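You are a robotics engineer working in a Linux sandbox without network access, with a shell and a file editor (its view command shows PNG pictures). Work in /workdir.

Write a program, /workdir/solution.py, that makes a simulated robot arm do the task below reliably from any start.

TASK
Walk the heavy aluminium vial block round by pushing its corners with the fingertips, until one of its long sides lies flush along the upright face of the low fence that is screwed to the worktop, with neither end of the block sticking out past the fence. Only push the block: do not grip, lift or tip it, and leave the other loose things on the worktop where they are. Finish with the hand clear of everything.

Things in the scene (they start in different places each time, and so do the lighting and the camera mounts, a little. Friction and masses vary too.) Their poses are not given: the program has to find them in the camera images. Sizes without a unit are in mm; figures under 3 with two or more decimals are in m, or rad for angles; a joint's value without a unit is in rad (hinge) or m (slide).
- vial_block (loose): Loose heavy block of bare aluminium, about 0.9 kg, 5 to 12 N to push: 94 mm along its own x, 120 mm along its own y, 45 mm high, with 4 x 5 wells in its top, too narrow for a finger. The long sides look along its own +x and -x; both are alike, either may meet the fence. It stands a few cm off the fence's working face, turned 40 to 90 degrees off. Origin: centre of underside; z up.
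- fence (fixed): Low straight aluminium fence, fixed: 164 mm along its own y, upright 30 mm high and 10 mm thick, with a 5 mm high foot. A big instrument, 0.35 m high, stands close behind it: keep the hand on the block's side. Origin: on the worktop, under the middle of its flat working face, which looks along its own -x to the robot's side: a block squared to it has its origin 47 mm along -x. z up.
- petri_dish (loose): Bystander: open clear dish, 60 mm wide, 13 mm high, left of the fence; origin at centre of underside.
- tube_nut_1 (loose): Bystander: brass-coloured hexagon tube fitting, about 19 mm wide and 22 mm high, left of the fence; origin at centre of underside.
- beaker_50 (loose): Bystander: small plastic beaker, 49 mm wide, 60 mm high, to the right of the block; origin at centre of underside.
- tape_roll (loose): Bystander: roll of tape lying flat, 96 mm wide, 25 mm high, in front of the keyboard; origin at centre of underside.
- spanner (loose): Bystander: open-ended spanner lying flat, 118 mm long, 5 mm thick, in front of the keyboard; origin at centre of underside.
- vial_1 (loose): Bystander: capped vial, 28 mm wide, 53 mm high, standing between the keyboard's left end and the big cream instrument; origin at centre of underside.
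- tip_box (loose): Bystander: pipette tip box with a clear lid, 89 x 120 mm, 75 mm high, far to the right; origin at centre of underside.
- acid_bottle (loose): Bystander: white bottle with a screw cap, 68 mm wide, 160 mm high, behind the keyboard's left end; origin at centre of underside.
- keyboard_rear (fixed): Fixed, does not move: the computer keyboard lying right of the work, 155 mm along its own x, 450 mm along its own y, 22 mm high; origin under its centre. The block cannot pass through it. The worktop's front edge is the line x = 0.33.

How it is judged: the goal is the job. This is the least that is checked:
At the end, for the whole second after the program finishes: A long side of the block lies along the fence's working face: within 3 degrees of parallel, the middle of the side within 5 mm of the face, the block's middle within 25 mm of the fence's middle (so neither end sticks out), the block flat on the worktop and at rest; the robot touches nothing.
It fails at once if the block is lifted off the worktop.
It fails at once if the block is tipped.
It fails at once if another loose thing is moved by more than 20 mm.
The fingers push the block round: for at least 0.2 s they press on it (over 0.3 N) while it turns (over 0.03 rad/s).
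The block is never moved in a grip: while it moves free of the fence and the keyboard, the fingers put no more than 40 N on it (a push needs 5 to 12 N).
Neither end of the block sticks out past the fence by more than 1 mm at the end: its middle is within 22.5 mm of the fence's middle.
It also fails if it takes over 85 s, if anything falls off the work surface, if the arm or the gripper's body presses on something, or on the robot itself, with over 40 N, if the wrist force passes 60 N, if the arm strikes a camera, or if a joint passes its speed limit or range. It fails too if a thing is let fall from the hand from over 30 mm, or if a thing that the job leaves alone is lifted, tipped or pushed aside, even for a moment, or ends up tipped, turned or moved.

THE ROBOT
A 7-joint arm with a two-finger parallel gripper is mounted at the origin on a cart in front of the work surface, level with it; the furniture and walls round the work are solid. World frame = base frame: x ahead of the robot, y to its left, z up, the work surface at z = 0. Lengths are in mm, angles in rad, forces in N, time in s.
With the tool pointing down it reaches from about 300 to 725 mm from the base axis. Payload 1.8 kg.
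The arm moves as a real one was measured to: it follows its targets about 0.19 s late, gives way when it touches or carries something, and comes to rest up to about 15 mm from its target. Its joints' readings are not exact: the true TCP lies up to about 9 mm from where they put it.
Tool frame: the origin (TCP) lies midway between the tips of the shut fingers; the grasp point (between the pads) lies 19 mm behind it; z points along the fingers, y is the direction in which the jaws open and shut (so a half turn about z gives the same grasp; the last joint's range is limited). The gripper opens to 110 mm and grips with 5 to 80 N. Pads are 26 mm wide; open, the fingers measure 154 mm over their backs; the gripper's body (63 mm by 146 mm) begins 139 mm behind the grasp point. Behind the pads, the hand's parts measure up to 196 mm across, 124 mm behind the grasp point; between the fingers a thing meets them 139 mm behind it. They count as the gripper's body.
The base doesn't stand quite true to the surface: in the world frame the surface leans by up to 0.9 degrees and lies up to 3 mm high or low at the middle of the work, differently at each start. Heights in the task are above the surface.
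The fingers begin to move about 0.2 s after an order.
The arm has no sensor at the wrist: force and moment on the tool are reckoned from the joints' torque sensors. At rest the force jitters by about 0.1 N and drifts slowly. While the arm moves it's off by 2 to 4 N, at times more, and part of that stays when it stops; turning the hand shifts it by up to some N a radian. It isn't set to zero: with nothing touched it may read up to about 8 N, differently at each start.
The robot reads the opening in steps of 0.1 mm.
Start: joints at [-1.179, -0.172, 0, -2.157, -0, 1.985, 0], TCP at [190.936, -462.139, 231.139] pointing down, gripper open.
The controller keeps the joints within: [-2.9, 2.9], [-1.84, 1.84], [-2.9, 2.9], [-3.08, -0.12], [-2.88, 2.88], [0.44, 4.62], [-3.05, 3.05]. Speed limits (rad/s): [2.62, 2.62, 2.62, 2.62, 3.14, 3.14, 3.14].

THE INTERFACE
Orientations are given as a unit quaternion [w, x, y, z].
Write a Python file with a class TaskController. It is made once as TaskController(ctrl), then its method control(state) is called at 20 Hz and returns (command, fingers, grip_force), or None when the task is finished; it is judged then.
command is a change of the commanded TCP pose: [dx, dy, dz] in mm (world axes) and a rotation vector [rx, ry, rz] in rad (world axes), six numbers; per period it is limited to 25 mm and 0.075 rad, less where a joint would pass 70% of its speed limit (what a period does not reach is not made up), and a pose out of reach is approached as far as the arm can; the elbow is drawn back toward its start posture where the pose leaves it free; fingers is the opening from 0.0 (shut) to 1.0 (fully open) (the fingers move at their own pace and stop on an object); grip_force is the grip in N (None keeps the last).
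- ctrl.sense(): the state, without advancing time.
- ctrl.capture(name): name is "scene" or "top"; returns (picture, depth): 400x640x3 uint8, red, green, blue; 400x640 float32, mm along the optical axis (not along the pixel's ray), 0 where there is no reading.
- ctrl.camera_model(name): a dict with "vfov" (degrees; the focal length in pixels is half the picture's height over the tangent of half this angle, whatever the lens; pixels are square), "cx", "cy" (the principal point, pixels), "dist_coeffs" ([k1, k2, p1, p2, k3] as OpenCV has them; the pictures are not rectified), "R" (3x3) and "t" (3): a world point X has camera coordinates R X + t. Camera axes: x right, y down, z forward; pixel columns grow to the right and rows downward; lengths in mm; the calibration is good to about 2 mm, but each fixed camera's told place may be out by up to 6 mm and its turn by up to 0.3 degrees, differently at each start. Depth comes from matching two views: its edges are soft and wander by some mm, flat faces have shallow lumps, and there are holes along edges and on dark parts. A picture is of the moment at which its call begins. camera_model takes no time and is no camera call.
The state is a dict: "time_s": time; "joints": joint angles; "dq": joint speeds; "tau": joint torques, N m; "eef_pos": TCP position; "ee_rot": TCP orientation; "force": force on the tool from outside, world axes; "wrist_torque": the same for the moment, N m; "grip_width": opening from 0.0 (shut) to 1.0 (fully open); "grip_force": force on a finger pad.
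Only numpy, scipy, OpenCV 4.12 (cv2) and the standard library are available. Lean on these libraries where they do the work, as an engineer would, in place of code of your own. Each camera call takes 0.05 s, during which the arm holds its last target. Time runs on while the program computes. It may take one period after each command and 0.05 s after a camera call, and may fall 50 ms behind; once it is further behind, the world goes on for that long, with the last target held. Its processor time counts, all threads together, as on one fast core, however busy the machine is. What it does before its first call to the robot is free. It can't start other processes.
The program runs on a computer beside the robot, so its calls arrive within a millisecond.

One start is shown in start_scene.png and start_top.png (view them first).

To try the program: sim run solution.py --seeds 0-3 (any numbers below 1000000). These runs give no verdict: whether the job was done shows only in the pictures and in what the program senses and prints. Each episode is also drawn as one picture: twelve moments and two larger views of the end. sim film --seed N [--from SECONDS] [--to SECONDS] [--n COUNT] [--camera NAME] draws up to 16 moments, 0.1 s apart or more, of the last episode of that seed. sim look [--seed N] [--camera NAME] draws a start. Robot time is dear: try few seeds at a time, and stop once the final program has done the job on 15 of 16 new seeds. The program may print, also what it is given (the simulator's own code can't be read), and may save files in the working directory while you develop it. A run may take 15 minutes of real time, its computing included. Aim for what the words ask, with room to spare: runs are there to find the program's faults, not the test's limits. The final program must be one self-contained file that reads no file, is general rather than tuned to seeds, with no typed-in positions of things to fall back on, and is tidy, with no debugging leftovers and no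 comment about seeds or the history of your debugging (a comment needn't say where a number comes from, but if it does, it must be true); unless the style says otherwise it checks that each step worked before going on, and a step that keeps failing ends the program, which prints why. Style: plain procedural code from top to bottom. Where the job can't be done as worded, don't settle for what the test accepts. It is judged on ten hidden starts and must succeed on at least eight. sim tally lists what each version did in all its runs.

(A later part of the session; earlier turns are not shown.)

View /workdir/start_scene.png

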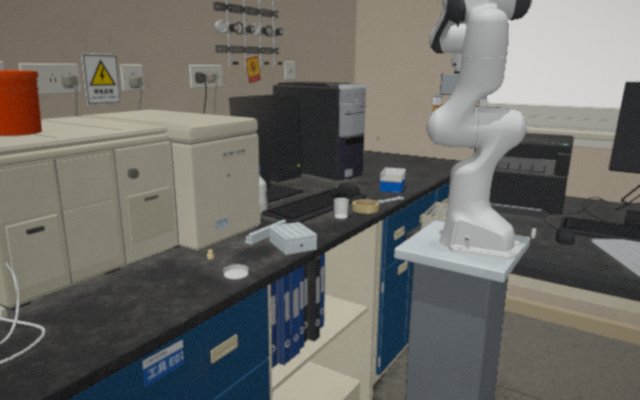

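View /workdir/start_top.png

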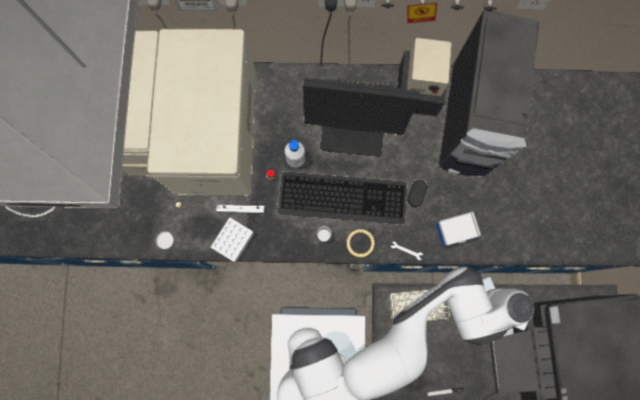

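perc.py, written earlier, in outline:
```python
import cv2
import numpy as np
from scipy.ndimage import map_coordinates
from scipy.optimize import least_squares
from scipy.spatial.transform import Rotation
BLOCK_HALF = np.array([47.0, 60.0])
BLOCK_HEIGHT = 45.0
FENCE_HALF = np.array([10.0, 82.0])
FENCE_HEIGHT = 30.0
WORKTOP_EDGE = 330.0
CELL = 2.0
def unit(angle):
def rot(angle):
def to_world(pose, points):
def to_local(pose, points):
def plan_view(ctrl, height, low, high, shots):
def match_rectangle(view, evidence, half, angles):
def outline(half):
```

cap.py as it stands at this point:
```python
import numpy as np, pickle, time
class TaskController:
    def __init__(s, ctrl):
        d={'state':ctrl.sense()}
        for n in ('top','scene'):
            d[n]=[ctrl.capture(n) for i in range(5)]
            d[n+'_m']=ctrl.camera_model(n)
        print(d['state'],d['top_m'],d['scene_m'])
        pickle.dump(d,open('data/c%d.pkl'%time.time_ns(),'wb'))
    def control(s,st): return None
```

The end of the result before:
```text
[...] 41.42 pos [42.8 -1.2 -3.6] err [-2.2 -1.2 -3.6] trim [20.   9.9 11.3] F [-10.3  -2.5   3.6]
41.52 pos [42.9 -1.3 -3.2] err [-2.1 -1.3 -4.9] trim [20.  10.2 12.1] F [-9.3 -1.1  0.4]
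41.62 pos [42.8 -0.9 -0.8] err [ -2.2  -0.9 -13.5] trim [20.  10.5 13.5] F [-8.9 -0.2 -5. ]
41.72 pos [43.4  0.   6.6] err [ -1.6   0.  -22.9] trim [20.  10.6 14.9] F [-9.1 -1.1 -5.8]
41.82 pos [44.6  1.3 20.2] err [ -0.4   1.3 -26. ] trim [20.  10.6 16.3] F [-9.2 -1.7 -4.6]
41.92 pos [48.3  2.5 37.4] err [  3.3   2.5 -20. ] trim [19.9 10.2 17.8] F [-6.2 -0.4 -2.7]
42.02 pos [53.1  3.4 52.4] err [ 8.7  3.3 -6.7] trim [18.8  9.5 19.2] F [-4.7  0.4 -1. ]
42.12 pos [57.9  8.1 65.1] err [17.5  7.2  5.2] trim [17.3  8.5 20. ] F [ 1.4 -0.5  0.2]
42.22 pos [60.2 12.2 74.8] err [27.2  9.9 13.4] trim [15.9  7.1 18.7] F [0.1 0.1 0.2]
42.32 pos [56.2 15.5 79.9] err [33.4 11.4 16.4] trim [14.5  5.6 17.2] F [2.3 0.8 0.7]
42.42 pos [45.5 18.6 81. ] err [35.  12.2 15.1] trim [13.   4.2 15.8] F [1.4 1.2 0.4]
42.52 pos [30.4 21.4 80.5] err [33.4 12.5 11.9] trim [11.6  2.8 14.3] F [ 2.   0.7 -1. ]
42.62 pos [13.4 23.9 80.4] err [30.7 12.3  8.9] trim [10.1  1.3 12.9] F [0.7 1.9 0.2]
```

```bash
cd /workdir; cat > cap.py <<'E'
import numpy as np, pickle, time
class TaskController:
    def __init__(s, ctrl):
        d={'top':[ctrl.capture('top') for i in range(3)],'top_m':ctrl.camera_model('top')}
        d['top']+=d['top'][:2]
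        n='data/c%d.pkl'%time.time_ns(); print(n)
        pickle.dump(d,open(n,'wb'))
    def control(s,st): return None
E
sim run cap.py --seeds 6-35 | grep -E "^seed|data/" | paste - - | awk '{print $2,$NF}' > seeds.txt; cat > tp4.py <<'E'
from perc import *
import pickle
np.set_printoptions(suppress=True,linewidth=220)
class C:
    def __init__(s,d): s.d=d;s.i=0
    def camera_model(s,n): return s.d[n+'_m']
    def capture(s,n): s.i+=1; return s.d[n][s.i%3]
o=[]
for l in open('seeds.txt'):
    sd,fn=l.split(); c=C(pickle.load(open(fn,'rb')))
    v=plan_view(c,30.,(300,-700),(730,700),3)
    z=v['points'][...,2]; g0=np.median(v['grey'][np.abs(z)<12])
    s,f=match_rectangle(v,(v['grey']>150)&~(z>70),FENCE_HALF,np.radians(np.arange(-45,46,3)))
    f,q=fit_edges(v,f,FENCE_HALF); f[:2]-=10*unit(f[2])
    o.append(v['grey'][:160,320:650][::-1,::-1].clip(0,255).astype(np.uint8).copy()); cv2.putText(o[-1],sd,(5,15),0,.5,0)
    v=plan_view(c,45.,f[:2]-[260,240],f[:2]+[60,240],2); z=v['points'][...,2]
    _,b=match_rectangle(v,((z>25)&(z<70))*.5+(v['grey']>150)*~(z>70)*.5,BLOCK_HALF,np.radians(np.arange(-90,90,5)))
    b,q2=fit_edges(v,b,BLOCK_HALF)
    th=(b[2]-f[2]+np.pi/2)%np.pi-np.pi/2; r=to_local(f,b[:2]); sg=-np.sign(th)
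    fin=r+rot(th)@[0,sg*42]-[0,sg*42]
    print(sd,'g',g0.round(),np.percentile(v['grey'][(z>35)&(z<55)],50).round(),'f',f[:2].round(),np.degrees(f[2]).round(),round(s,2),q.round(2),'b',b[:2].round(),q2.round(2),'rel',r.round(),np.degrees(th).round(),'final',fin.round(),to_world(f,fin).round())
cv2.imwrite('o.png',np.vstack([np.hstack(o[i:i+5]) for i in range(0,30,5)]))
E
python3 tp4.py
```

View /workdir/o.png

```text
6: g 83.0 223.0 f [509. 275.] -1.0 0.94 0.93 b [419. 294.] 1.0 rel [-91.  17.] 73.0 final [-51.  46.] [460. 322.]
7: g 78.0 223.0 f [514. 340.] -6.0 0.89 0.96 b [419. 385.] 1.0 rel [-99.  34.] -58.0 final [-63.  15.] [452. 361.]
8: g 86.0 236.0 f [502. 346.] 9.0 0.92 0.96 b [412. 329.] 1.0 rel [-92.  -3.] 77.0 final [-51.  30.] [448. 368.]
9: g 79.0 231.0 f [521. 273.] 9.0 0.93 0.94 b [424. 297.] 1.0 rel [-93.  39.] -48.0 final [-61.  24.] [457. 288.]
10: g 86.0 235.0 f [516. 266.] -8.0 0.87 0.94 b [418. 256.] 1.0 rel [-96. -24.] -56.0 final [-61. -42.] [450. 233.]
11: g 78.0 215.0 f [489. 293.] -11.0 0.88 0.93 b [399. 350.] 1.0 rel [-99.  39.] 53.0 final [-66.  56.] [435. 360.]
12: g 84.0 242.0 f [505. 347.] -7.0 0.88 1.0 b [406. 344.] 1.0 rel [-98. -15.] 52.0 final [-65.   1.] [440. 356.]
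13: g 85.0 236.0 f [521. 336.] -5.0 0.86 0.9 b [424. 385.] 1.0 rel [-100.   41.] 40.0 final [-73.  51.] [452. 393.]
14: g 83.0 225.0 f [508. 286.] 11.0 0.9 0.96 b [414. 277.] 1.0 rel [-94.   9.] -69.0 final [-55. -17.] [457. 258.]
15: g 93.0 233.0 f [508. 333.] -10.0 0.88 0.94 b [410. 328.] 1.0 rel [-95. -23.] 74.0 final [-55.   8.] [455. 351.]
16: g 84.0 234.0 f [505. 281.] -2.0 0.91 0.96 b [409. 252.] 1.0 rel [-95. -33.] -55.0 final [-60. -51.] [443. 233.]
17: g 76.0 223.0 f [507. 261.] -3.0 0.93 0.94 b [408. 260.] 1.0 rel [-99.  -6.] -78.0 final [-58. -39.] [448. 225.]
18: g 79.0 229.0 f [506. 324.] -10.0 0.89 0.9 b [417. 350.] 1.0 rel [-92.  11.] -82.0 final [-50. -25.] [452. 307.]
19: g 82.0 232.0 f [508. 349.] -10.0 0.87 0.94 b [415. 388.] 1.0 rel [-98.  23.] -86.0 final [-57. -16.] [450. 343.]
20: g 75.0 148.0 f [498. 282.] 2.0 0.8 0.93 b [403. 250.] 0.77 rel [-97. -29.] -42.0 final [-69. -40.] [431. 240.]
21: g 86.0 225.0 f [520. 315.] -9.0 0.92 0.94 b [433. 374.] 1.0 rel [-95.  45.] 51.0 final [-62.  60.] [468. 384.]
22: g 90.0 239.0 f [504. 261.] 5.0 0.91 0.94 b [405. 296.] 1.0 rel [-96.  44.] -56.0 final [-61.  25.] [441. 280.]
23: g 70.0 197.0 f [513. 307.] -9.0 0.88 0.94 b [425. 354.] 1.0 rel [-95.  33.] 62.0 final [-58.  55.] [465. 370.]
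24: g 85.0 226.0 f [497. 295.] 2.0 0.93 0.92 b [401. 302.] 1.0 rel [-95.  10.] 49.0 final [-64.  24.] [432. 317.]
25: g 83.0 203.0 f [493. 237.] -2.0 0.93 0.97 b [393. 221.] 1.0 rel [-100.  -19.] -62.0 final [-63. -41.] [429. 198.]
26: g 81.0 126.0 f [499. 270.] 7.0 0.91 0.97 b [407. 268.] 1.0 rel [-92.   9.] 57.0 final [-56.  29.] [440. 291.]
27: g 79.0 214.0 f [513. 270.] -3.0 0.92 0.9 b [423. 303.] 1.0 rel [-92.  28.] 60.0 final [-56.  49.] [460. 322.]
28: g 81.0 237.0 f [512. 345.] -10.0 0.88 0.93 b [412. 355.] 1.0 rel [-101.   -8.] -45.0 final [-71. -20.] [439. 338.]
29: g 82.0 238.0 f [492. 298.] -4.0 0.88 0.92 b [390. 272.] 1.0 rel [-99. -34.] 78.0 final [-58.  -0.] [434. 302.]
30: g 78.0 122.0 f [494. 281.] 4.0 0.92 0.97 b [399. 310.] 1.0 rel [-93.  36.] 51.0 final [-60.  51.] [430. 328.]
31: g 84.0 237.0 f [522. 251.] 0.0 0.98 0.97 b [428. 218.] 1.0 rel [-94. -32.] 58.0 final [-59. -13.] [464. 238.]
32: g 86.0 229.0 f [502. 315.] -3.0 0.93 0.94 b [409. 364.] 1.0 rel [-95.  44.] -73.0 final [-55.  14.] [448. 332.]
33: g 87.0 227.0 f [506. 302.] -5.0 0.9 0.94 b [411. 305.] 1.0 rel [-95.  -6.] -86.0 final [-53. -44.] [449. 262.]
34: g 90.0 238.0 f [495. 327.] 5.0 0.89 0.94 b [397. 346.] 1.0 rel [-96.  29.] -50.0 final [-63.  14.] [431. 334.]
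35: g 88.0 233.0 f [502. 293.] 13.0 0.91 0.96 b [412. 237.] 1.0 rel [-100.  -35.] -49.0 final [-68. -50.] [447. 230.]
```

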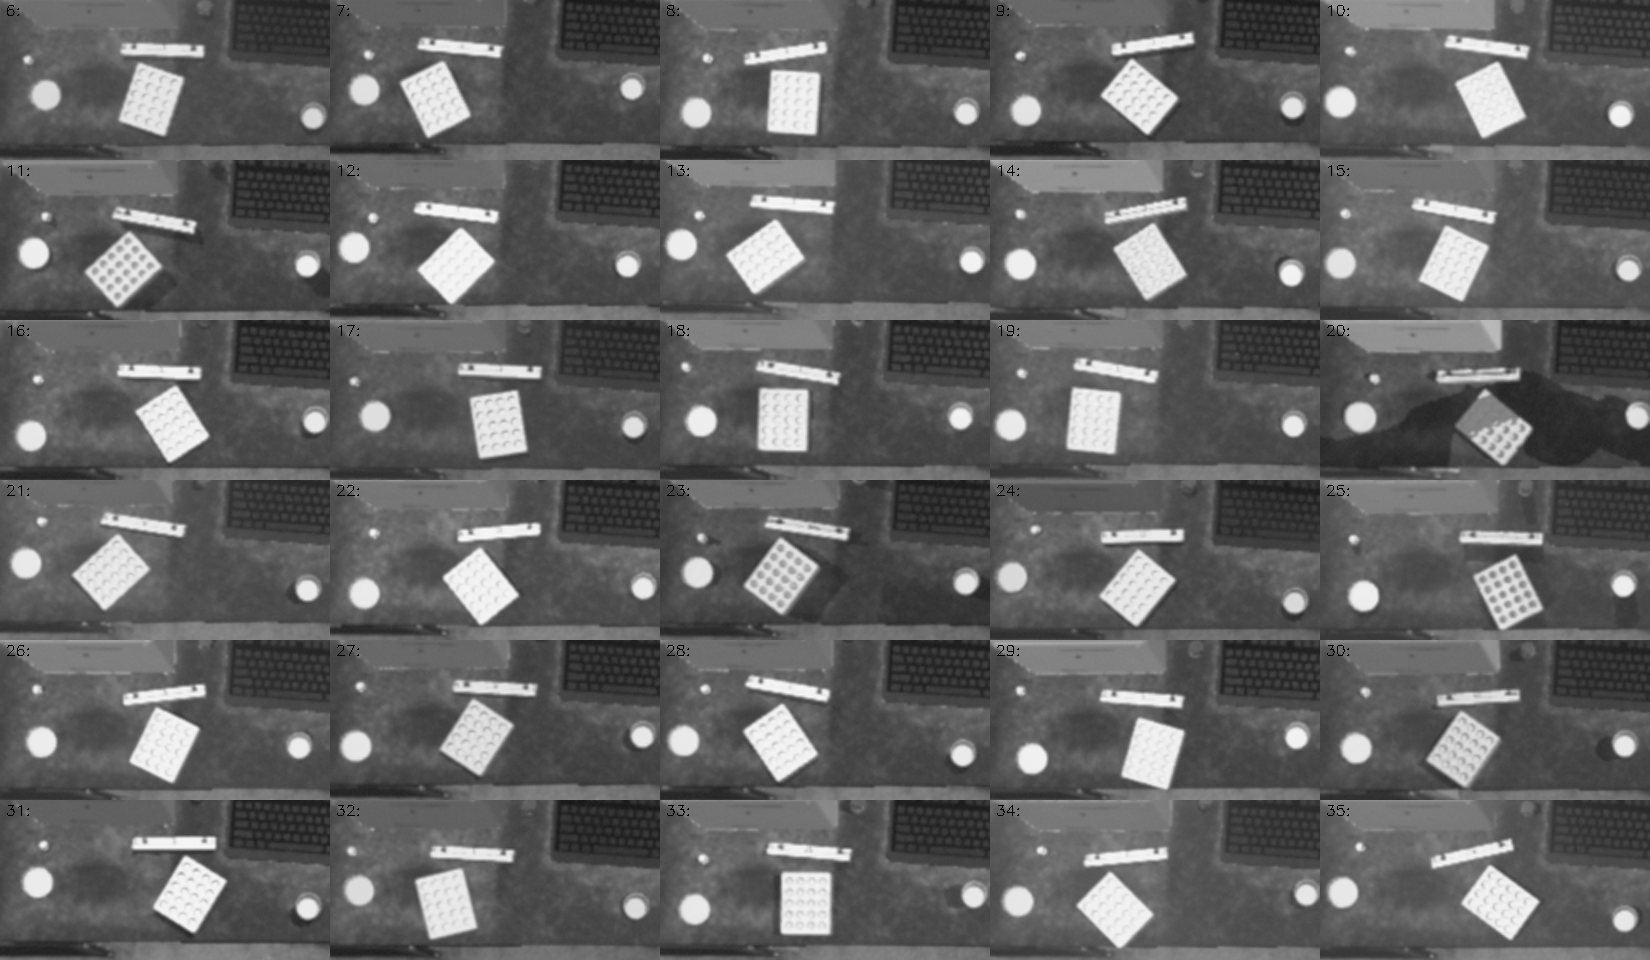

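```bash
cd /workdir; cat > solution.py <<'E'
"""Walk the vial block round with the fingertips and square it against the fence.

The arm hides the block from the top camera while it pushes, so the job goes in rounds:
look, make one push, draw back, look again. The pushes are
  turn   shut fingertips at the near corner of a long side swing the block round,
  slide  parted fingertips on a short side bring it to the middle of the fence,
  seat   parted fingertips at both corners of the near long side press it home.

Lengths are in mm, angles in rad. A pose is [x, y, angle] and a hand target is
[x, y, z, heading], the heading being the direction in which the fingertips push.
"""
from types import SimpleNamespace

import cv2
import numpy as np
from scipy.ndimage import map_coordinates
from scipy.optimize import least_squares
from scipy.spatial import cKDTree
from scipy.spatial.transform import Rotation

# The things
BLOCK_HALF = np.array([47.0, 60.0])
BLOCK_HEIGHT = 45.0
FENCE_HALF = np.array([10.0, 82.0])  # upright and foot together, as seen from above
FENCE_HEIGHT = 30.0
WORKTOP_EDGE = 330.0
GYRATION = 42.0  # a push at lever d turns the block about a point GYRATION**2 / d from its middle

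# The robot
PERIOD = 0.05
LAG_PERIODS = 4
REACH = 725.0
FULL_OPENING = 110.0
TIP_HALF_WIDTH = 13.0
GRIP_FORCE = 40.0

# The way of working
CELL = 2.0  # resolution of the plan views
TRAVEL_HEIGHT = 85.0
PUSH_FORCE_LIMIT = 22.0
TOUCH_FORCE = 6.0
MAX_TURN = np.radians(48)  # in one push
MAX_HEADING = np.radians(118)
ROUGHLY_SQUARE = np.radians(12)
SQUARE = np.radians(1.5)
FLUSH = 2.5
CENTRED_BEFORE_SEATING = 11.0
CENTRED = 15.0
TRIES = 3
LAST_PUSH_TIME = 73.0


class Failure(Exception):
    """A step did not work, and the job cannot go on."""


# ---------------------------------------------------------------- plane geometry

def unit(angle):
    return np.array([np.cos(angle), np.sin(angle)])


def rot(angle):
    return np.column_stack([unit(angle), unit(angle + np.pi / 2)])


def to_world(pose, points):
    return np.asarray(points) @ rot(pose[2]).T + pose[:2]


def to_local(pose, points):
    return (np.asarray(points) - pose[:2]) @ rot(pose[2])


def outside(pose, half, points):
    """How far points lie outside a rectangle; negative inside it."""
    return np.max(np.abs(to_local(pose, points)) - half, axis=-1)


def misplacement(block, fence):
    """The block's mean gap to the working face, its offset along the fence and its skew."""
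    across, along = to_local(fence, block[:2])
    skew = (block[2] - fence[2] + np.pi / 2) % np.pi - np.pi / 2
    return -across - FENCE_HALF[0] - BLOCK_HALF[0], along, skew


# ---------------------------------------------------------------- seeing

def plan_view(ctrl, height, low, high):
    """The top camera's picture and depth, resampled on a grid from low to high at this height."""
    model = ctrl.camera_model("top")
    pictures, depths = zip(*[ctrl.capture("top") for _ in range(3)])
    grey = np.mean([cv2.cvtColor(p, cv2.COLOR_RGB2GRAY) for p in pictures], axis=0, dtype=np.float32)
    depth = np.sum(depths, axis=0) / np.maximum(np.count_nonzero(depths, axis=0), 1)

    focal = grey.shape[0] / 2 / np.tan(np.radians(model["vfov"]) / 2)
    lens = np.array([[focal, 0, model["cx"]], [0, focal, model["cy"]], [0, 0, 1]])
    R, t = np.asarray(model["R"]), np.asarray(model["t"])
    cell_to_camera = np.column_stack([R[:, 1] * CELL, R[:, 0] * CELL, R @ np.r_[low, height] + t])
    rows, cols = (np.subtract(high, low) / CELL).astype(int)
    u, v = cv2.initUndistortRectifyMap(lens, np.asarray(model["dist_coeffs"]), np.linalg.inv(cell_to_camera),
                                       np.eye(3), (cols, rows), cv2.CV_32FC1)
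    grey = np.maximum(cv2.remap(grey, u, v, cv2.INTER_CUBIC), 1)
    depth = cv2.remap(depth.astype(np.float32), u, v, cv2.INTER_NEAREST)

    xy = np.moveaxis(np.indices((rows, cols)), 0, -1) * CELL + low
    plane = np.dstack([xy, np.full((rows, cols), height)])
    eye = -R.T @ t
    points = eye + (plane - eye) * (depth / (plane @ R[2] + t[2]))[..., None]
    points[depth == 0] = np.nan
    return SimpleNamespace(grey=grey, xy=xy, points=points)


def metal_evidence(view, height):
    """Large where a cell is brighter than the worktop and stands up from it, but is not tall."""
    z = view.points[..., 2]
    brightness = np.log(view.grey / np.median(view.grey[np.abs(z) < 15]))
    evidence = np.clip(brightness, 0, 1) + np.clip(np.nan_to_num(z) / height, 0, 1)
    tall = cv2.dilate((z > BLOCK_HEIGHT + 25).astype(np.uint8), np.ones((9, 9), np.uint8))
    return np.where(tall, 0, evidence).astype(np.float32)


def match_rectangle(view, evidence, half, angles):
    """The pose at which a rectangle stands out most from the band round it."""
    radius = int((np.hypot(*half) + 14) / CELL)
    offsets = np.moveaxis(np.indices((2 * radius + 1,) * 2) - radius, 0, -1) * CELL
    matches = []
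    for angle in angles:
        distance = outside(np.r_[0, 0, angle], half, offsets)
        inner, band = distance < 0, (distance > 2) & (distance < 12)
        kernel = (inner / inner.sum() - band / band.sum()).astype(np.float32)
        scores = cv2.filter2D(evidence, -1, kernel, borderType=cv2.BORDER_CONSTANT)
        cell = np.unravel_index(scores.argmax(), scores.shape)
        matches.append((scores[cell], np.r_[view.xy[cell], angle]))
    return max(matches, key=lambda match: match[0])[1]


def outline(half):
    """Points along the sides of a rectangle, short of its corners, and their outward normals."""
    spots, normals = [], []
    for normal in np.array([[1, 0], [0, 1], [-1, 0], [0, -1]]):
        half_side = normal[::-1] * (half - 6)
        for share in np.linspace(-1, 1, 3 + int(np.linalg.norm(half_side) / 2.5)):
            spots.append(normal * half + share * half_side)
            normals.append(normal)
    return np.array(spots), np.array(normals)


def fit_edges(view, pose, half, fence=None):
    """Refine a bright rectangle's pose on its edges, leaving out those next to the fence.

    Returns the pose, or None if too little of the outline is found.
    """
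    spots, normals = outline(half)
    if fence is not None:
        free = outside(fence, FENCE_HALF, to_world(pose, spots + 4 * normals)) > 6
        spots, normals = spots[free], normals[free]
    steps = np.arange(-8, 8.1, 0.5)
    light = view.grey ** 2  # roughly undoes the camera's gamma, which makes bright things look wider

    def misfit(p):  # p is the pose and the amount by which the outline still looks too wide
        return ((to_local(p, edges) - spots) * normals).sum(axis=1)[sharp] - p[3]

    for _ in range(3):
        rays = to_world(pose, spots[:, None] + steps[:, None] * normals[:, None])
        profiles = map_coordinates(light, np.moveaxis((rays - view.xy[0, 0]) / CELL, -1, 0), order=1, mode="nearest")
        fall = profiles[:, :-8] - profiles[:, 8:]
        weights = np.maximum(fall - 0.7 * fall.max(axis=1, keepdims=True), 1e-9)
        edges = (weights[..., None] * rays[:, 4:-4]).sum(axis=1) / weights.sum(axis=1)[:, None]
        sharp = fall.max(axis=1) > 0.2 * profiles.max(axis=1)
        if sharp.mean() < 0.5:
            return None
        fit = least_squares(misfit, np.r_[pose, 0], loss="cauchy", x_scale=[1, 1, 0.02, 1])
        pose = fit.x[:3]
    found = np.sum(np.abs(fit.fun) < 2) > 0.65 * len(spots) and abs(fit.x[3]) < 3
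    return pose if found else None


def find_fence(ctrl):
    """The pose of the fence's outline, its x axis pointing away from the robot."""
    for _ in range(TRIES):
        view = plan_view(ctrl, FENCE_HEIGHT, (WORKTOP_EDGE, -REACH), (REACH, REACH))
        guess = match_rectangle(view, metal_evidence(view, FENCE_HEIGHT), FENCE_HALF, np.radians(range(-45, 46, 3)))
        fence = fit_edges(view, guess, FENCE_HALF)
        if fence is not None:
            return fence
    raise Failure("the fence cannot be made out in the top camera's picture")


def find_block(ctrl, fence):
    for _ in range(TRIES):
        view = plan_view(ctrl, BLOCK_HEIGHT, fence[:2] - [270, 250], fence[:2] + [60, 250])
        evidence = metal_evidence(view, BLOCK_HEIGHT)
        evidence[outside(fence, FENCE_HALF, view.xy) < 2] = 0
        guess = match_rectangle(view, evidence, BLOCK_HALF, np.radians(range(-90, 90, 4)))
        block = fit_edges(view, guess, BLOCK_HALF, fence)
        if block is not None:
            return block
    raise Failure("the block cannot be made out in the top camera's picture")


def find_obstacles(ctrl, fence, block):
    """Points on the other things round the work. Low ones show by their brightness, not in depth."""
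    view = plan_view(ctrl, 10.0, (WORKTOP_EDGE + 10, fence[1] - 400), (fence[0] + 150, fence[1] + 400))
    z = view.points[..., 2]
    bright = view.grey > 2 * np.percentile(view.grey[np.abs(z) < 15], 75)
    mask = cv2.morphologyEx((bright | (z > 35)).astype(np.uint8), cv2.MORPH_OPEN, np.ones((3, 3), np.uint8))
    points = view.points[(mask > 0) & np.isfinite(z)]
    others = (outside(block, BLOCK_HALF, points[:, :2]) > 15) & (outside(fence, FENCE_HALF, points[:, :2]) > 12)
    return points[others]


# ---------------------------------------------------------------- planning

def attitude(heading):
    """Jaws across the heading. The hand leans back so that the very tips touch first and
    its body stays away from what stands behind the fence."""
    z = np.r_[0.18 * unit(heading) + [0.15, 0], -1]
    y = np.cross(z, np.r_[unit(heading), 0])
    y, z = y / np.linalg.norm(y), z / np.linalg.norm(z)
    return Rotation.from_matrix(np.column_stack([np.cross(y, z), y, z]))


def tip_drop(heading, opening):
    """How far the lowest corner of the fingertips lies below the TCP."""
    return np.abs(attitude(heading).as_matrix()[2, :2]) @ [TIP_HALF_WIDTH, opening / 2]


def make_push(name, poses, side, lever, opening, height, speed, overrun=0.0):
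    """A push that takes the block through the poses.

    side is the direction of the push in the block's frame, lever the place of the hand along
    that side and height that of the fingertips above the worktop. A push with an overrun aims
    that far past the last pose, and is meant to end on the force limit.
    """
    depth = np.abs(unit(side)) @ BLOCK_HALF + TIP_HALF_WIDTH
    contact = rot(side) @ [-depth, lever]
    path = np.array([[*to_world(pose, contact), height + tip_drop(pose[2] + side, opening), pose[2] + side]
                     for pose in poses])
    return SimpleNamespace(name=name, poses=poses, path=path, side=side, depth=depth,
                           opening=opening, speed=speed, overrun=overrun)


def turn_pushes(block, fence, spread):
    """Corner pushes for either way round, best first. spread is the covariance of the hand's aim."""
    skew = misplacement(block, fence)[2]
    options = []
    for turn in (-skew, np.copysign(np.pi, skew) - skew):
        start = np.r_[block[:2], fence[2] - turn]
        if abs(start[2]) > MAX_HEADING:
            continue
        along_side = unit(start[2] + np.pi / 2)
        lever = -np.copysign(BLOCK_HALF[1] - 14 - np.sqrt(along_side @ spread @ along_side), turn)
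        pivot = to_world(start, [0, -GYRATION ** 2 / lever])
        angles = np.linspace(0, turn / np.ceil(abs(turn) / MAX_TURN), 12)
        poses = [np.r_[pivot + rot(a) @ (start[:2] - pivot), start[2] + a] for a in angles]
        final_offset = to_local(fence, pivot + rot(turn) @ (start[:2] - pivot))[1]
        options.append((abs(final_offset) + 25 * abs(turn), make_push("turn", poses, 0.0, lever, 0.0, 21.0, 45.0)))
    return [push for _, push in sorted(options, key=lambda option: option[0])]


def possible_pushes(block, fence, spread, offset_limit):
    """The pushes that would bring the block nearer to its place, best first."""
    gap, offset, skew = misplacement(block, fence)
    if abs(skew) > ROUGHLY_SQUARE:
        return turn_pushes(block, fence, spread)
    squared = np.r_[block[:2], fence[2]]
    if abs(offset) > offset_limit:
        poses = np.linspace(squared, np.r_[to_world(squared, [0, -offset]), fence[2]], 12)
        side = -np.copysign(np.pi / 2, offset)
        return [make_push("slide", poses, side, 0.0, opening, 24.0, 45.0) for opening in (44.0, 24.0)]
    poses = np.linspace(squared, np.r_[to_world(squared, [max(gap, 1.0), 0]), fence[2]], 3)
    return [make_push("seat", poses, 0.0, 0.0, 76.0, 13.0, 30.0, overrun=25.0)]


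def is_clear(push, obstacles):
    """Whether the block and the hand miss the obstacles all along a push."""
    hand_boxes = [((0, 0, -70), (TIP_HALF_WIDTH, push.opening / 2 + 20, 70)),  # fingers: middle, half size
                  ((0, 0, -185), (32, 83, 45)),  # gripper body
                  ((20, -15, -290), (70, 65, 60))]  # wrist, with the stub on its last link
    approach = push.path[0] - np.r_[25 * unit(push.path[0, 3]), 0, 0]
    hits = sum(np.sum(outside(pose, BLOCK_HALF, obstacles[:, :2]) < 0) for pose in push.poses)
    for target in [approach, *push.path]:
        in_hand = attitude(target[3]).inv().apply(obstacles - target[:3])
        hits += sum(np.sum(np.all(np.abs(in_hand - middle) < half, axis=1)) for middle, half in hand_boxes)
    return hits < 10


# ---------------------------------------------------------------- moving

def make_arm(state):
    """What the program keeps about the arm.

    targets are the hand targets so far, trim is added to them to make up for the arm's give, and
    aim takes a place as the camera sees it to the TCP reading there, with covariance spread in x, y.
    """
    rotation = Rotation.from_quat(state["ee_rot"], scalar_first=True)
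    x_axis = rotation.as_matrix()[:, 0]
    here = np.r_[state["eef_pos"], np.arctan2(x_axis[1], x_axis[0])]
    return SimpleNamespace(state=state, position=here[:3].copy(), rotation=rotation, opening=0.0,
                           targets=[here] * LAG_PERIODS, trim=np.zeros(3),
                           aim=np.zeros(4), spread=7.0 ** 2 * np.eye(2))


def tracking_error(arm):
    return arm.targets[-LAG_PERIODS][:3] - arm.state["eef_pos"]


def command(arm, target, trim_axes=(0, 0, 0)):
    """One period's order to go to the target, integrating the tracking error on the given axes."""
    arm.trim = np.clip(arm.trim + 0.12 * np.clip(tracking_error(arm), -6, 6) * trim_axes, -35, 35)
    arm.targets.append(target)
    shift = target[:3] + arm.trim - arm.position
    shift *= 20 / max(np.linalg.norm(shift), 20)
    turn = (attitude(target[3]) * arm.rotation.inv()).as_rotvec()
    turn *= 0.06 / max(np.linalg.norm(turn), 0.06)
    arm.position = arm.position + shift
    arm.rotation = Rotation.from_rotvec(turn) * arm.rotation
    return np.r_[shift, turn], arm.opening / FULL_OPENING, GRIP_FORCE


def wait(arm, seconds):
    for _ in range(round(seconds / PERIOD)):
        yield command(arm, arm.targets[-1])


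def move(arm, goal, speed=200.0):
    start = arm.targets[-1]
    duration = max(0.4, np.linalg.norm((goal - start)[:3]) / speed, abs(goal[3] - start[3]) / 0.85)
    for share in np.linspace(0, 1, int(duration / PERIOD) + 2)[1:]:
        yield command(arm, start + (goal - start) * share ** 2 * (3 - 2 * share))


def settle(arm, tolerance, timeout=1.5):
    """Hold the target until the TCP is there; returns whether it got there."""
    yield from wait(arm, LAG_PERIODS * PERIOD)
    for _ in range(round(timeout / PERIOD)):
        if np.abs(tracking_error(arm)).max() < tolerance:
            return True
        yield command(arm, arm.targets[-1], (1, 1, 1))
    return False


def rise(arm):
    x, y, _, heading = arm.targets[-1]
    yield from move(arm, np.array([x, y, TRAVEL_HEIGHT, heading]), 130.0)


def feel_worktop(arm, block, obstacles):
    """Swing over to a bare spot beside the block and touch it, to learn the worktop's height."""
    spots = np.column_stack([np.full(81, WORKTOP_EDGE + 45), block[1] + np.linspace(-200, 200, 81)])
    room = np.minimum(cKDTree(obstacles[:, :2]).query(spots)[0], outside(block, BLOCK_HALF, spots))
    spot = spots[np.argmax(np.minimum(room, 60) - 0.01 * np.abs(spots[:, 1] - block[1]))]
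    yield from move(arm, np.r_[spot, arm.targets[-1][2], 0], 260.0)
    yield from move(arm, np.r_[spot, 30, 0])
    yield from wait(arm, 0.4)
    idle_force = arm.state["force"][2]
    for z in np.arange(30, -40, -1.25):
        yield command(arm, np.r_[spot, z, 0])
        if arm.state["force"][2] - idle_force > TOUCH_FORCE and tracking_error(arm)[2] < -3:
            arm.aim[2] = arm.state["eef_pos"][2] - tip_drop(0.0, 0.0)
            if abs(arm.aim[2]) < 20:
                yield from rise(arm)
                return
            break
    raise Failure("the fingertips did not meet the worktop where it should be")


def lower_beside_block(arm, push):
    """Bring the fingertips down a little short of the place where the push begins."""
    start = push.path[0] + arm.aim
    ahead = unit(start[3])
    standoff = 14 + 2.5 * np.sqrt(ahead @ arm.spread @ ahead) + push.opening / 2 * np.sin(ROUGHLY_SQUARE)
    arm.opening = push.opening
    for attempt in range(TRIES):
        goal = start - np.r_[(standoff + 12 * attempt) * ahead, 0, 0]
        yield from move(arm, np.r_[goal[:2], TRAVEL_HEIGHT, goal[3]])
        yield from settle(arm, 6.0)
        trim = arm.trim
        yield from move(arm, goal, 80.0)
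        yield from settle(arm, 3.0, 1.0)
        if abs(tracking_error(arm)[2]) < 8:
            return
        arm.trim = trim
        yield from rise(arm)
    raise Failure("the fingertips cannot get down beside the block")


def follow(arm, push):
    """Drive the fingertips along a push, to its end or to the force limit."""
    path = np.vstack([arm.targets[-1], push.path + arm.aim])
    path[-1, :2] += push.overrun * unit(path[-1, 3])
    lengths = np.r_[0, np.cumsum(np.linalg.norm(np.diff(path[:, :2], axis=0), axis=1))]
    idle_force = arm.state["force"].copy()
    for travel in np.arange(0, lengths[-1] + 2.0 * push.speed, push.speed * PERIOD):
        target = np.array([np.interp(travel, lengths, column) for column in path.T])
        yield command(arm, target, (1, 1, 0))
        if np.linalg.norm((arm.state["force"] - idle_force)[:2]) > PUSH_FORCE_LIMIT:
            return
        if (path[-1, :2] - arm.state["eef_pos"][:2]) @ unit(path[-1, 3]) < 1.5 and travel > lengths[-1]:
            return


def back_off(arm, free_trim):
    """Let go of the block level with the worktop: fingers that rose while pressing would tip it."""
    tip = arm.state["eef_pos"][:2].copy()
    _, _, z, heading = arm.targets[-1]
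    arm.trim = free_trim
    arm.targets.append(np.r_[tip, z, heading])
    for distance in (22, 32, 42):
        yield from move(arm, np.r_[tip - distance * unit(heading), z, heading])
        yield from wait(arm, 0.25)
        if (tip - arm.state["eef_pos"][:2]) @ unit(heading) > 10:
            return
    raise Failure("the fingertips do not come away from the block")


def correct_aim(arm, push, tip, block):
    """The fingertips ended the push on the block's side: a Kalman update of the aim from that."""
    expected = push.poses[-1][2]
    heading = expected + (block[2] - expected + np.pi / 2) % np.pi - np.pi / 2 + push.side
    depth, lever = to_local(np.r_[block[:2], heading], tip - arm.aim[:2])
    surprise = depth + push.depth
    normal = unit(heading)
    variance = normal @ arm.spread @ normal + 2.0 ** 2
    if abs(surprise) < 3.5 * np.sqrt(variance) and abs(lever) < BLOCK_HALF[1] + 5:
        gain = arm.spread @ normal / variance
        arm.aim[:2] += gain * surprise
        arm.spread = arm.spread - np.outer(gain, normal @ arm.spread) + np.eye(2)


# ---------------------------------------------------------------- the job

def square_block(ctrl, arm):
    fence = find_fence(ctrl)
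    block = find_block(ctrl, fence)
    obstacles = find_obstacles(ctrl, fence, block)
    out_of_view = np.array([WORKTOP_EDGE - 55, fence[1] + 20, TRAVEL_HEIGHT + 25, 0])
    yield from feel_worktop(arm, block, obstacles)

    fruitless = 0
    while arm.state["time_s"] < LAST_PUSH_TIME:
        pushes = possible_pushes(block, fence, arm.spread, CENTRED_BEFORE_SEATING)
        push = next((p for p in pushes if is_clear(p, obstacles)), None)
        if push is None:
            raise Failure(f"there is no room to {pushes[0].name} the block")

        yield from lower_beside_block(arm, push)
        free_trim = arm.trim
        yield from follow(arm, push)
        tip = arm.state["eef_pos"][:2].copy()
        yield from back_off(arm, free_trim)
        yield from rise(arm)
        yield from move(arm, out_of_view)
        yield from wait(arm, 0.2)

        before, block = block, find_block(ctrl, fence)
        gap, offset, skew = misplacement(block, fence)
        print(f"{arm.state['time_s']:.1f} s, after a {push.name}: gap {gap:.1f} mm, "
              f"offset {offset:.1f} mm, skew {np.degrees(skew):.1f} degrees")
        if push.name == "seat" and abs(gap) < FLUSH and abs(offset) < CENTRED and abs(skew) < SQUARE:
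            print("The block lies flush along the fence.")
            return
        if np.linalg.norm(block[:2] - before[:2]) < 2:
            fruitless += 1
            if fruitless == TRIES:
                raise Failure(f"{TRIES} pushes have not moved the block")
        elif push.name != "seat":
            correct_aim(arm, push, tip, block)
    raise Failure("there is no time for another push")


def run(ctrl, arm):
    try:
        yield from square_block(ctrl, arm)
    except Failure as failure:
        print(f"Stopped: {failure}.")


class TaskController:
    def __init__(self, ctrl):
        self.arm = make_arm(ctrl.sense())
        self.orders = run(ctrl, self.arm)

    def control(self, state):
        self.arm.state = state
        return next(self.orders, None)
E
cat > off.py <<'E'
from solution import *
import pickle,glob,time
np.set_printoptions(suppress=True,linewidth=220)
class C:
    def __init__(s,d): s.d=d;s.i=0
    def camera_model(s,n): return s.d[n+'_m']
    def capture(s,n): s.i+=1; return s.d[n][s.i%3]
import solution
ls=solution.least_squares; last=[]
def spy(*a,**k):
    r=ls(*a,**k); last.append(r); return r
solution.least_squares=spy
for l in open('seeds.txt'):
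    sd,fn=l.split(); c=C(pickle.load(open(fn,'rb'))); t=time.time()
    f=find_fence(c); rf=last[-1]; b=find_block(c,f); rb=last[-1]; o=find_obstacles(c,f,b)
    s=f"{sd} {time.time()-t:.2f} f {f[:2].round(1)} {np.degrees(f[2]):.1f} grow {rf.x[3]:.1f} n {np.sum(abs(rf.fun)<2)} sd {rf.fun.std():.1f}| b grow {rb.x[3]:.1f} n {np.sum(abs(rb.fun)<2)} sd {rb.fun.std():.1f} {np.round(misplacement(b,f),1)} "
    for i in range(6):
        ps=possible_pushes(b,f,9*np.eye(2),11); ok=[is_clear(p,o) for p in ps]; s+=f"{ps[0].name}{[int(k) for k in ok]} "
        p=ps[ok.index(True)] if any(ok) else ps[0]; b=p.poses[-1]
        if p.name=='seat':break
    print(s)
E
python3 off.py
```

```text
6: 0.30 f [519.3 274.6] -1.5 grow 0.8 n 72 sd 0.7| b grow 0.7 n 86 sd 0.3 [43.9 16.8  1.3] turn[1, 1] turn[1] slide[1, 1] seat[1] 
7: 0.31 f [524.  340.1] -5.8 grow 1.2 n 70 sd 0.8| b grow 1.1 n 86 sd 0.3 [52.  33.6 -1. ] turn[1, 0] turn[1] slide[1, 1] seat[1] 
8: 0.30 f [512.4 347.9] 8.8 grow 0.7 n 72 sd 0.9| b grow 1.0 n 86 sd 0.3 [44.7 -3.1  1.4] turn[0, 1] turn[1] turn[1] slide[1, 1] seat[1] 
9: 0.28 f [531.  274.7] 8.5 grow 0.5 n 72 sd 0.6| b grow 0.7 n 86 sd 0.2 [45.7 38.3 -0.8] turn[1] turn[1] slide[1, 1] seat[1] 
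10: 0.29 f [525.6 265. ] -7.9 grow 1.4 n 70 sd 1.1| b grow 1.1 n 86 sd 0.3 [ 48.7 -23.6  -1. ] turn[1, 1] turn[1] slide[1, 1] seat[1] 
11: 0.29 f [499.2 289.7] -10.7 grow 1.2 n 72 sd 0.7| b grow 0.3 n 86 sd 0.3 [52.5 40.5  0.9] turn[1] turn[1] slide[1, 1] seat[1] 
12: 0.27 f [514.6 346.3] -7.0 grow 1.6 n 74 sd 0.6| b grow 1.1 n 86 sd 0.3 [ 50.9 -15.5   0.9] turn[0] turn[0] seat[1] 
13: 0.29 f [530.7 335.8] -5.0 grow 1.6 n 70 sd 1.1| b grow 1.4 n 86 sd 0.2 [53.4 40.1  0.7] turn[0] slide[0, 0] seat[1] 
14: 0.30 f [518.1 288. ] 11.0 grow 0.8 n 73 sd 0.8| b grow 0.7 n 86 sd 0.3 [47.2  9.2 -1.2] turn[1] turn[1] slide[1, 1] seat[1] 
15: 0.28 f [517.8 331.9] -10.4 grow 1.1 n 72 sd 0.5| b grow 0.8 n 86 sd 0.3 [ 48.3 -22.8   1.3] turn[1, 1] turn[1] seat[1] 
16: 0.29 f [515.2 280.8] -2.2 grow 1.1 n 72 sd 0.8| b grow 0.9 n 86 sd 0.3 [ 47.7 -32.9  -1. ] turn[1] turn[1] slide[1, 1] seat[1] 
17: 0.29 f [517.5 260.4] -3.0 grow 0.8 n 72 sd 1.0| b grow 0.6 n 86 sd 0.3 [51.9 -5.9 -1.4] turn[1, 1] turn[1] slide[1, 1] seat[1] 
18: 0.28 f [515.5 322.1] -9.5 grow 1.2 n 68 sd 1.1| b grow 0.7 n 86 sd 0.3 [44.7 11.3 -1.4] turn[1, 1] turn[1] slide[1, 1] seat[1] 
19: 0.27 f [518.4 347.2] -9.9 grow 1.4 n 72 sd 0.6| b grow 0.9 n 86 sd 0.3 [51.4 22.9 -1.5] turn[1, 1] turn[1] slide[1, 1] seat[1] 
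20: 0.28 f [508.7 282.6] 2.2 grow 1.3 n 68 sd 1.7| b grow 0.5 n 75 sd 1.2 [ 50.  -28.6  -0.7] turn[1] slide[1, 1] seat[1] 
21: 0.29 f [530.  312.9] -9.2 grow 1.2 n 73 sd 0.7| b grow 0.8 n 86 sd 0.3 [48.1 44.5  0.9] turn[1] turn[1] slide[1, 1] seat[1] 
22: 0.28 f [514.4 261.6] 5.1 grow 1.2 n 72 sd 0.7| b grow 1.1 n 86 sd 0.2 [49.1 43.7 -1. ] turn[1] turn[1] slide[1, 1] seat[1] 
23: 0.27 f [523.6 305.8] -8.8 grow 1.3 n 70 sd 0.9| b grow 0.4 n 86 sd 0.3 [47.9 32.7  1.1] turn[0] turn[0] slide[0, 0] seat[1] 
24: 0.29 f [506.9 294.7] 1.8 grow 0.9 n 73 sd 1.0| b grow 0.6 n 86 sd 0.3 [48.2 10.4  0.8] turn[1] turn[1] slide[1, 1] seat[1] 
25: 0.28 f [503.7 236.6] -1.7 grow 0.8 n 74 sd 0.6| b grow 0.2 n 86 sd 0.3 [ 53.6 -18.6  -1.1] turn[1, 1] turn[1] slide[1, 1] seat[1] 
26: 0.29 f [509.4 270.9] 6.8 grow 0.9 n 74 sd 0.7| b grow 1.0 n 86 sd 0.3 [44.9  9.3  1. ] turn[1, 1] turn[1] slide[1, 1] seat[1] 
27: 0.29 f [523.  269.4] -3.2 grow 0.9 n 73 sd 0.7| b grow 0.6 n 86 sd 0.4 [45.  28.2  1. ] turn[1] turn[1] slide[1, 1] seat[1] 
28: 0.27 f [522.3 343.1] -10.4 grow 1.5 n 72 sd 0.6| b grow 1.3 n 86 sd 0.2 [53.9 -8.  -0.8] turn[1] slide[1, 1] seat[1] 
29: 0.29 f [501.4 294. ] -4.4 grow 1.4 n 70 sd 1.0| b grow 0.7 n 86 sd 0.3 [ 51.9 -30.8   1.4] turn[1, 1] turn[1] seat[1] 
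30: 0.28 f [503.8 281.9] 4.0 grow 0.4 n 73 sd 0.6| b grow 0.2 n 86 sd 0.5 [45.8 35.5  0.9] turn[1] turn[1] slide[1, 1] seat[1] 
31: 0.28 f [532.6 250.8] 0.2 grow 1.4 n 74 sd 0.4| b grow 1.3 n 86 sd 0.2 [ 47.4 -32.3   1. ] turn[1] turn[1] slide[1, 1] seat[1] 
32: 0.30 f [511.7 315.3] -3.2 grow 1.0 n 71 sd 1.0| b grow 0.8 n 86 sd 0.2 [47.7 42.9 -1.3] turn[1, 1] turn[1] slide[1, 1] seat[1] 
33: 0.29 f [516.  301.5] -5.0 grow 1.3 n 72 sd 0.7| b grow 1.2 n 86 sd 0.4 [47.9 -5.9 -1.5] turn[1, 1] turn[1] slide[1, 1] seat[1] 
34: 0.30 f [505.1 327.7] 5.3 grow 1.1 n 71 sd 1.0| b grow 0.8 n 86 sd 0.3 [48.8 28.5 -0.9] turn[1] turn[1] slide[1, 1] seat[1] 
35: 0.29 f [511.6 295.3] 12.8 grow 0.7 n 73 sd 0.9| b grow 1.1 n 86 sd 0.2 [ 52.7 -34.8  -0.9] turn[1] turn[1] slide[1, 1] seat[1]
```

```bash
cd /workdir; cat > off2.py <<'E'
exec(open('off.py').read().split('for l in')[0])
out=[]
for l in open('seeds.txt'):
    sd,fn=l.split()
    if sd not in ('8:','12:','13:','23:','20:','7:'): continue
    c=C(pickle.load(open(fn,'rb')))
    f=find_fence(c); b=find_block(c,f); o=find_obstacles(c,f,b)
    im=np.zeros((400,700,3),np.uint8)
    for p in o: cv2.circle(im,(int(700-p[1]),int(700-p[0])),1,(255,int(np.clip(p[2]*3,0,255)),0) if p[2]<85 else (0,0,255),-1)
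    for P,h in [(f,FENCE_HALF),(b,BLOCK_HALF),(possible_pushes(b,f,9*np.eye(2),11)[0].poses[-1],BLOCK_HALF)]:
        q=to_world(P,h*np.array([[1,1],[1,-1],[-1,-1],[-1,1]])); cv2.polylines(im,[(700-q[:,::-1]).astype(np.int32)],True,(0,255,0))
    near=o[outside(b,BLOCK_HALF,o[:,:2])<35]; print(sd,near.round()[:12].tolist())
    out.append(im)
cv2.imwrite('o.png',np.vstack([np.hstack(out[i:i+2]) for i in (0,2,4)]))
E
python3 off2.py
```

View /workdir/o.png

```text
7: [[398.0, 448.0, 698.0], [399.0, 448.0, 698.0], [423.0, 463.0, 656.0], [423.0, 465.0, 656.0], [424.0, 463.0, 657.0], [424.0, 465.0, 657.0], [426.0, 464.0, 654.0], [426.0, 466.0, 654.0], [427.0, 464.0, 654.0], [427.0, 466.0, 654.0], [473.0, 473.0, 623.0], [473.0, 474.0, 623.0]]
8: [[384.0, 412.0, 848.0], [386.0, 412.0, 849.0], [387.0, 411.0, 845.0], [387.0, 413.0, 845.0], [386.0, 412.0, 850.0], [386.0, 413.0, 850.0], [386.0, 412.0, 855.0], [388.0, 411.0, 845.0], [388.0, 413.0, 845.0], [387.0, 412.0, 850.0], [387.0, 413.0, 850.0], [387.0, 412.0, 855.0]]
12: [[377.0, 434.0, 792.0], [377.0, 435.0, 792.0], [376.0, 433.0, 801.0], [376.0, 434.0, 801.0], [374.0, 432.0, 809.0], [377.0, 439.0, 795.0], [377.0, 440.0, 795.0], [376.0, 440.0, 799.0], [376.0, 441.0, 799.0], [375.0, 440.0, 804.0], [375.0, 441.0, 804.0], [374.0, 440.0, 811.0]]
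13: [[466.0, 452.0, 718.0], [466.0, 454.0, 718.0], [467.0, 452.0, 719.0], [467.0, 453.0, 719.0], [464.0, 444.0, 741.0], [464.0, 445.0, 741.0], [464.0, 436.0, 757.0], [464.0, 438.0, 757.0], [465.0, 436.0, 757.0], [465.0, 438.0, 757.0], [477.0, 449.0, 717.0], [477.0, 450.0, 717.0]]
20: []
23: [[382.0, 428.0, 793.0], [382.0, 429.0, 793.0], [380.0, 427.0, 803.0], [383.0, 428.0, 793.0], [383.0, 429.0, 793.0], [381.0, 427.0, 804.0], [405.0, 465.0, 675.0], [405.0, 467.0, 675.0], [389.0, 437.0, 765.0], [382.0, 424.0, 804.0], [382.0, 426.0, 804.0], [380.0, 422.0, 818.0]]
```

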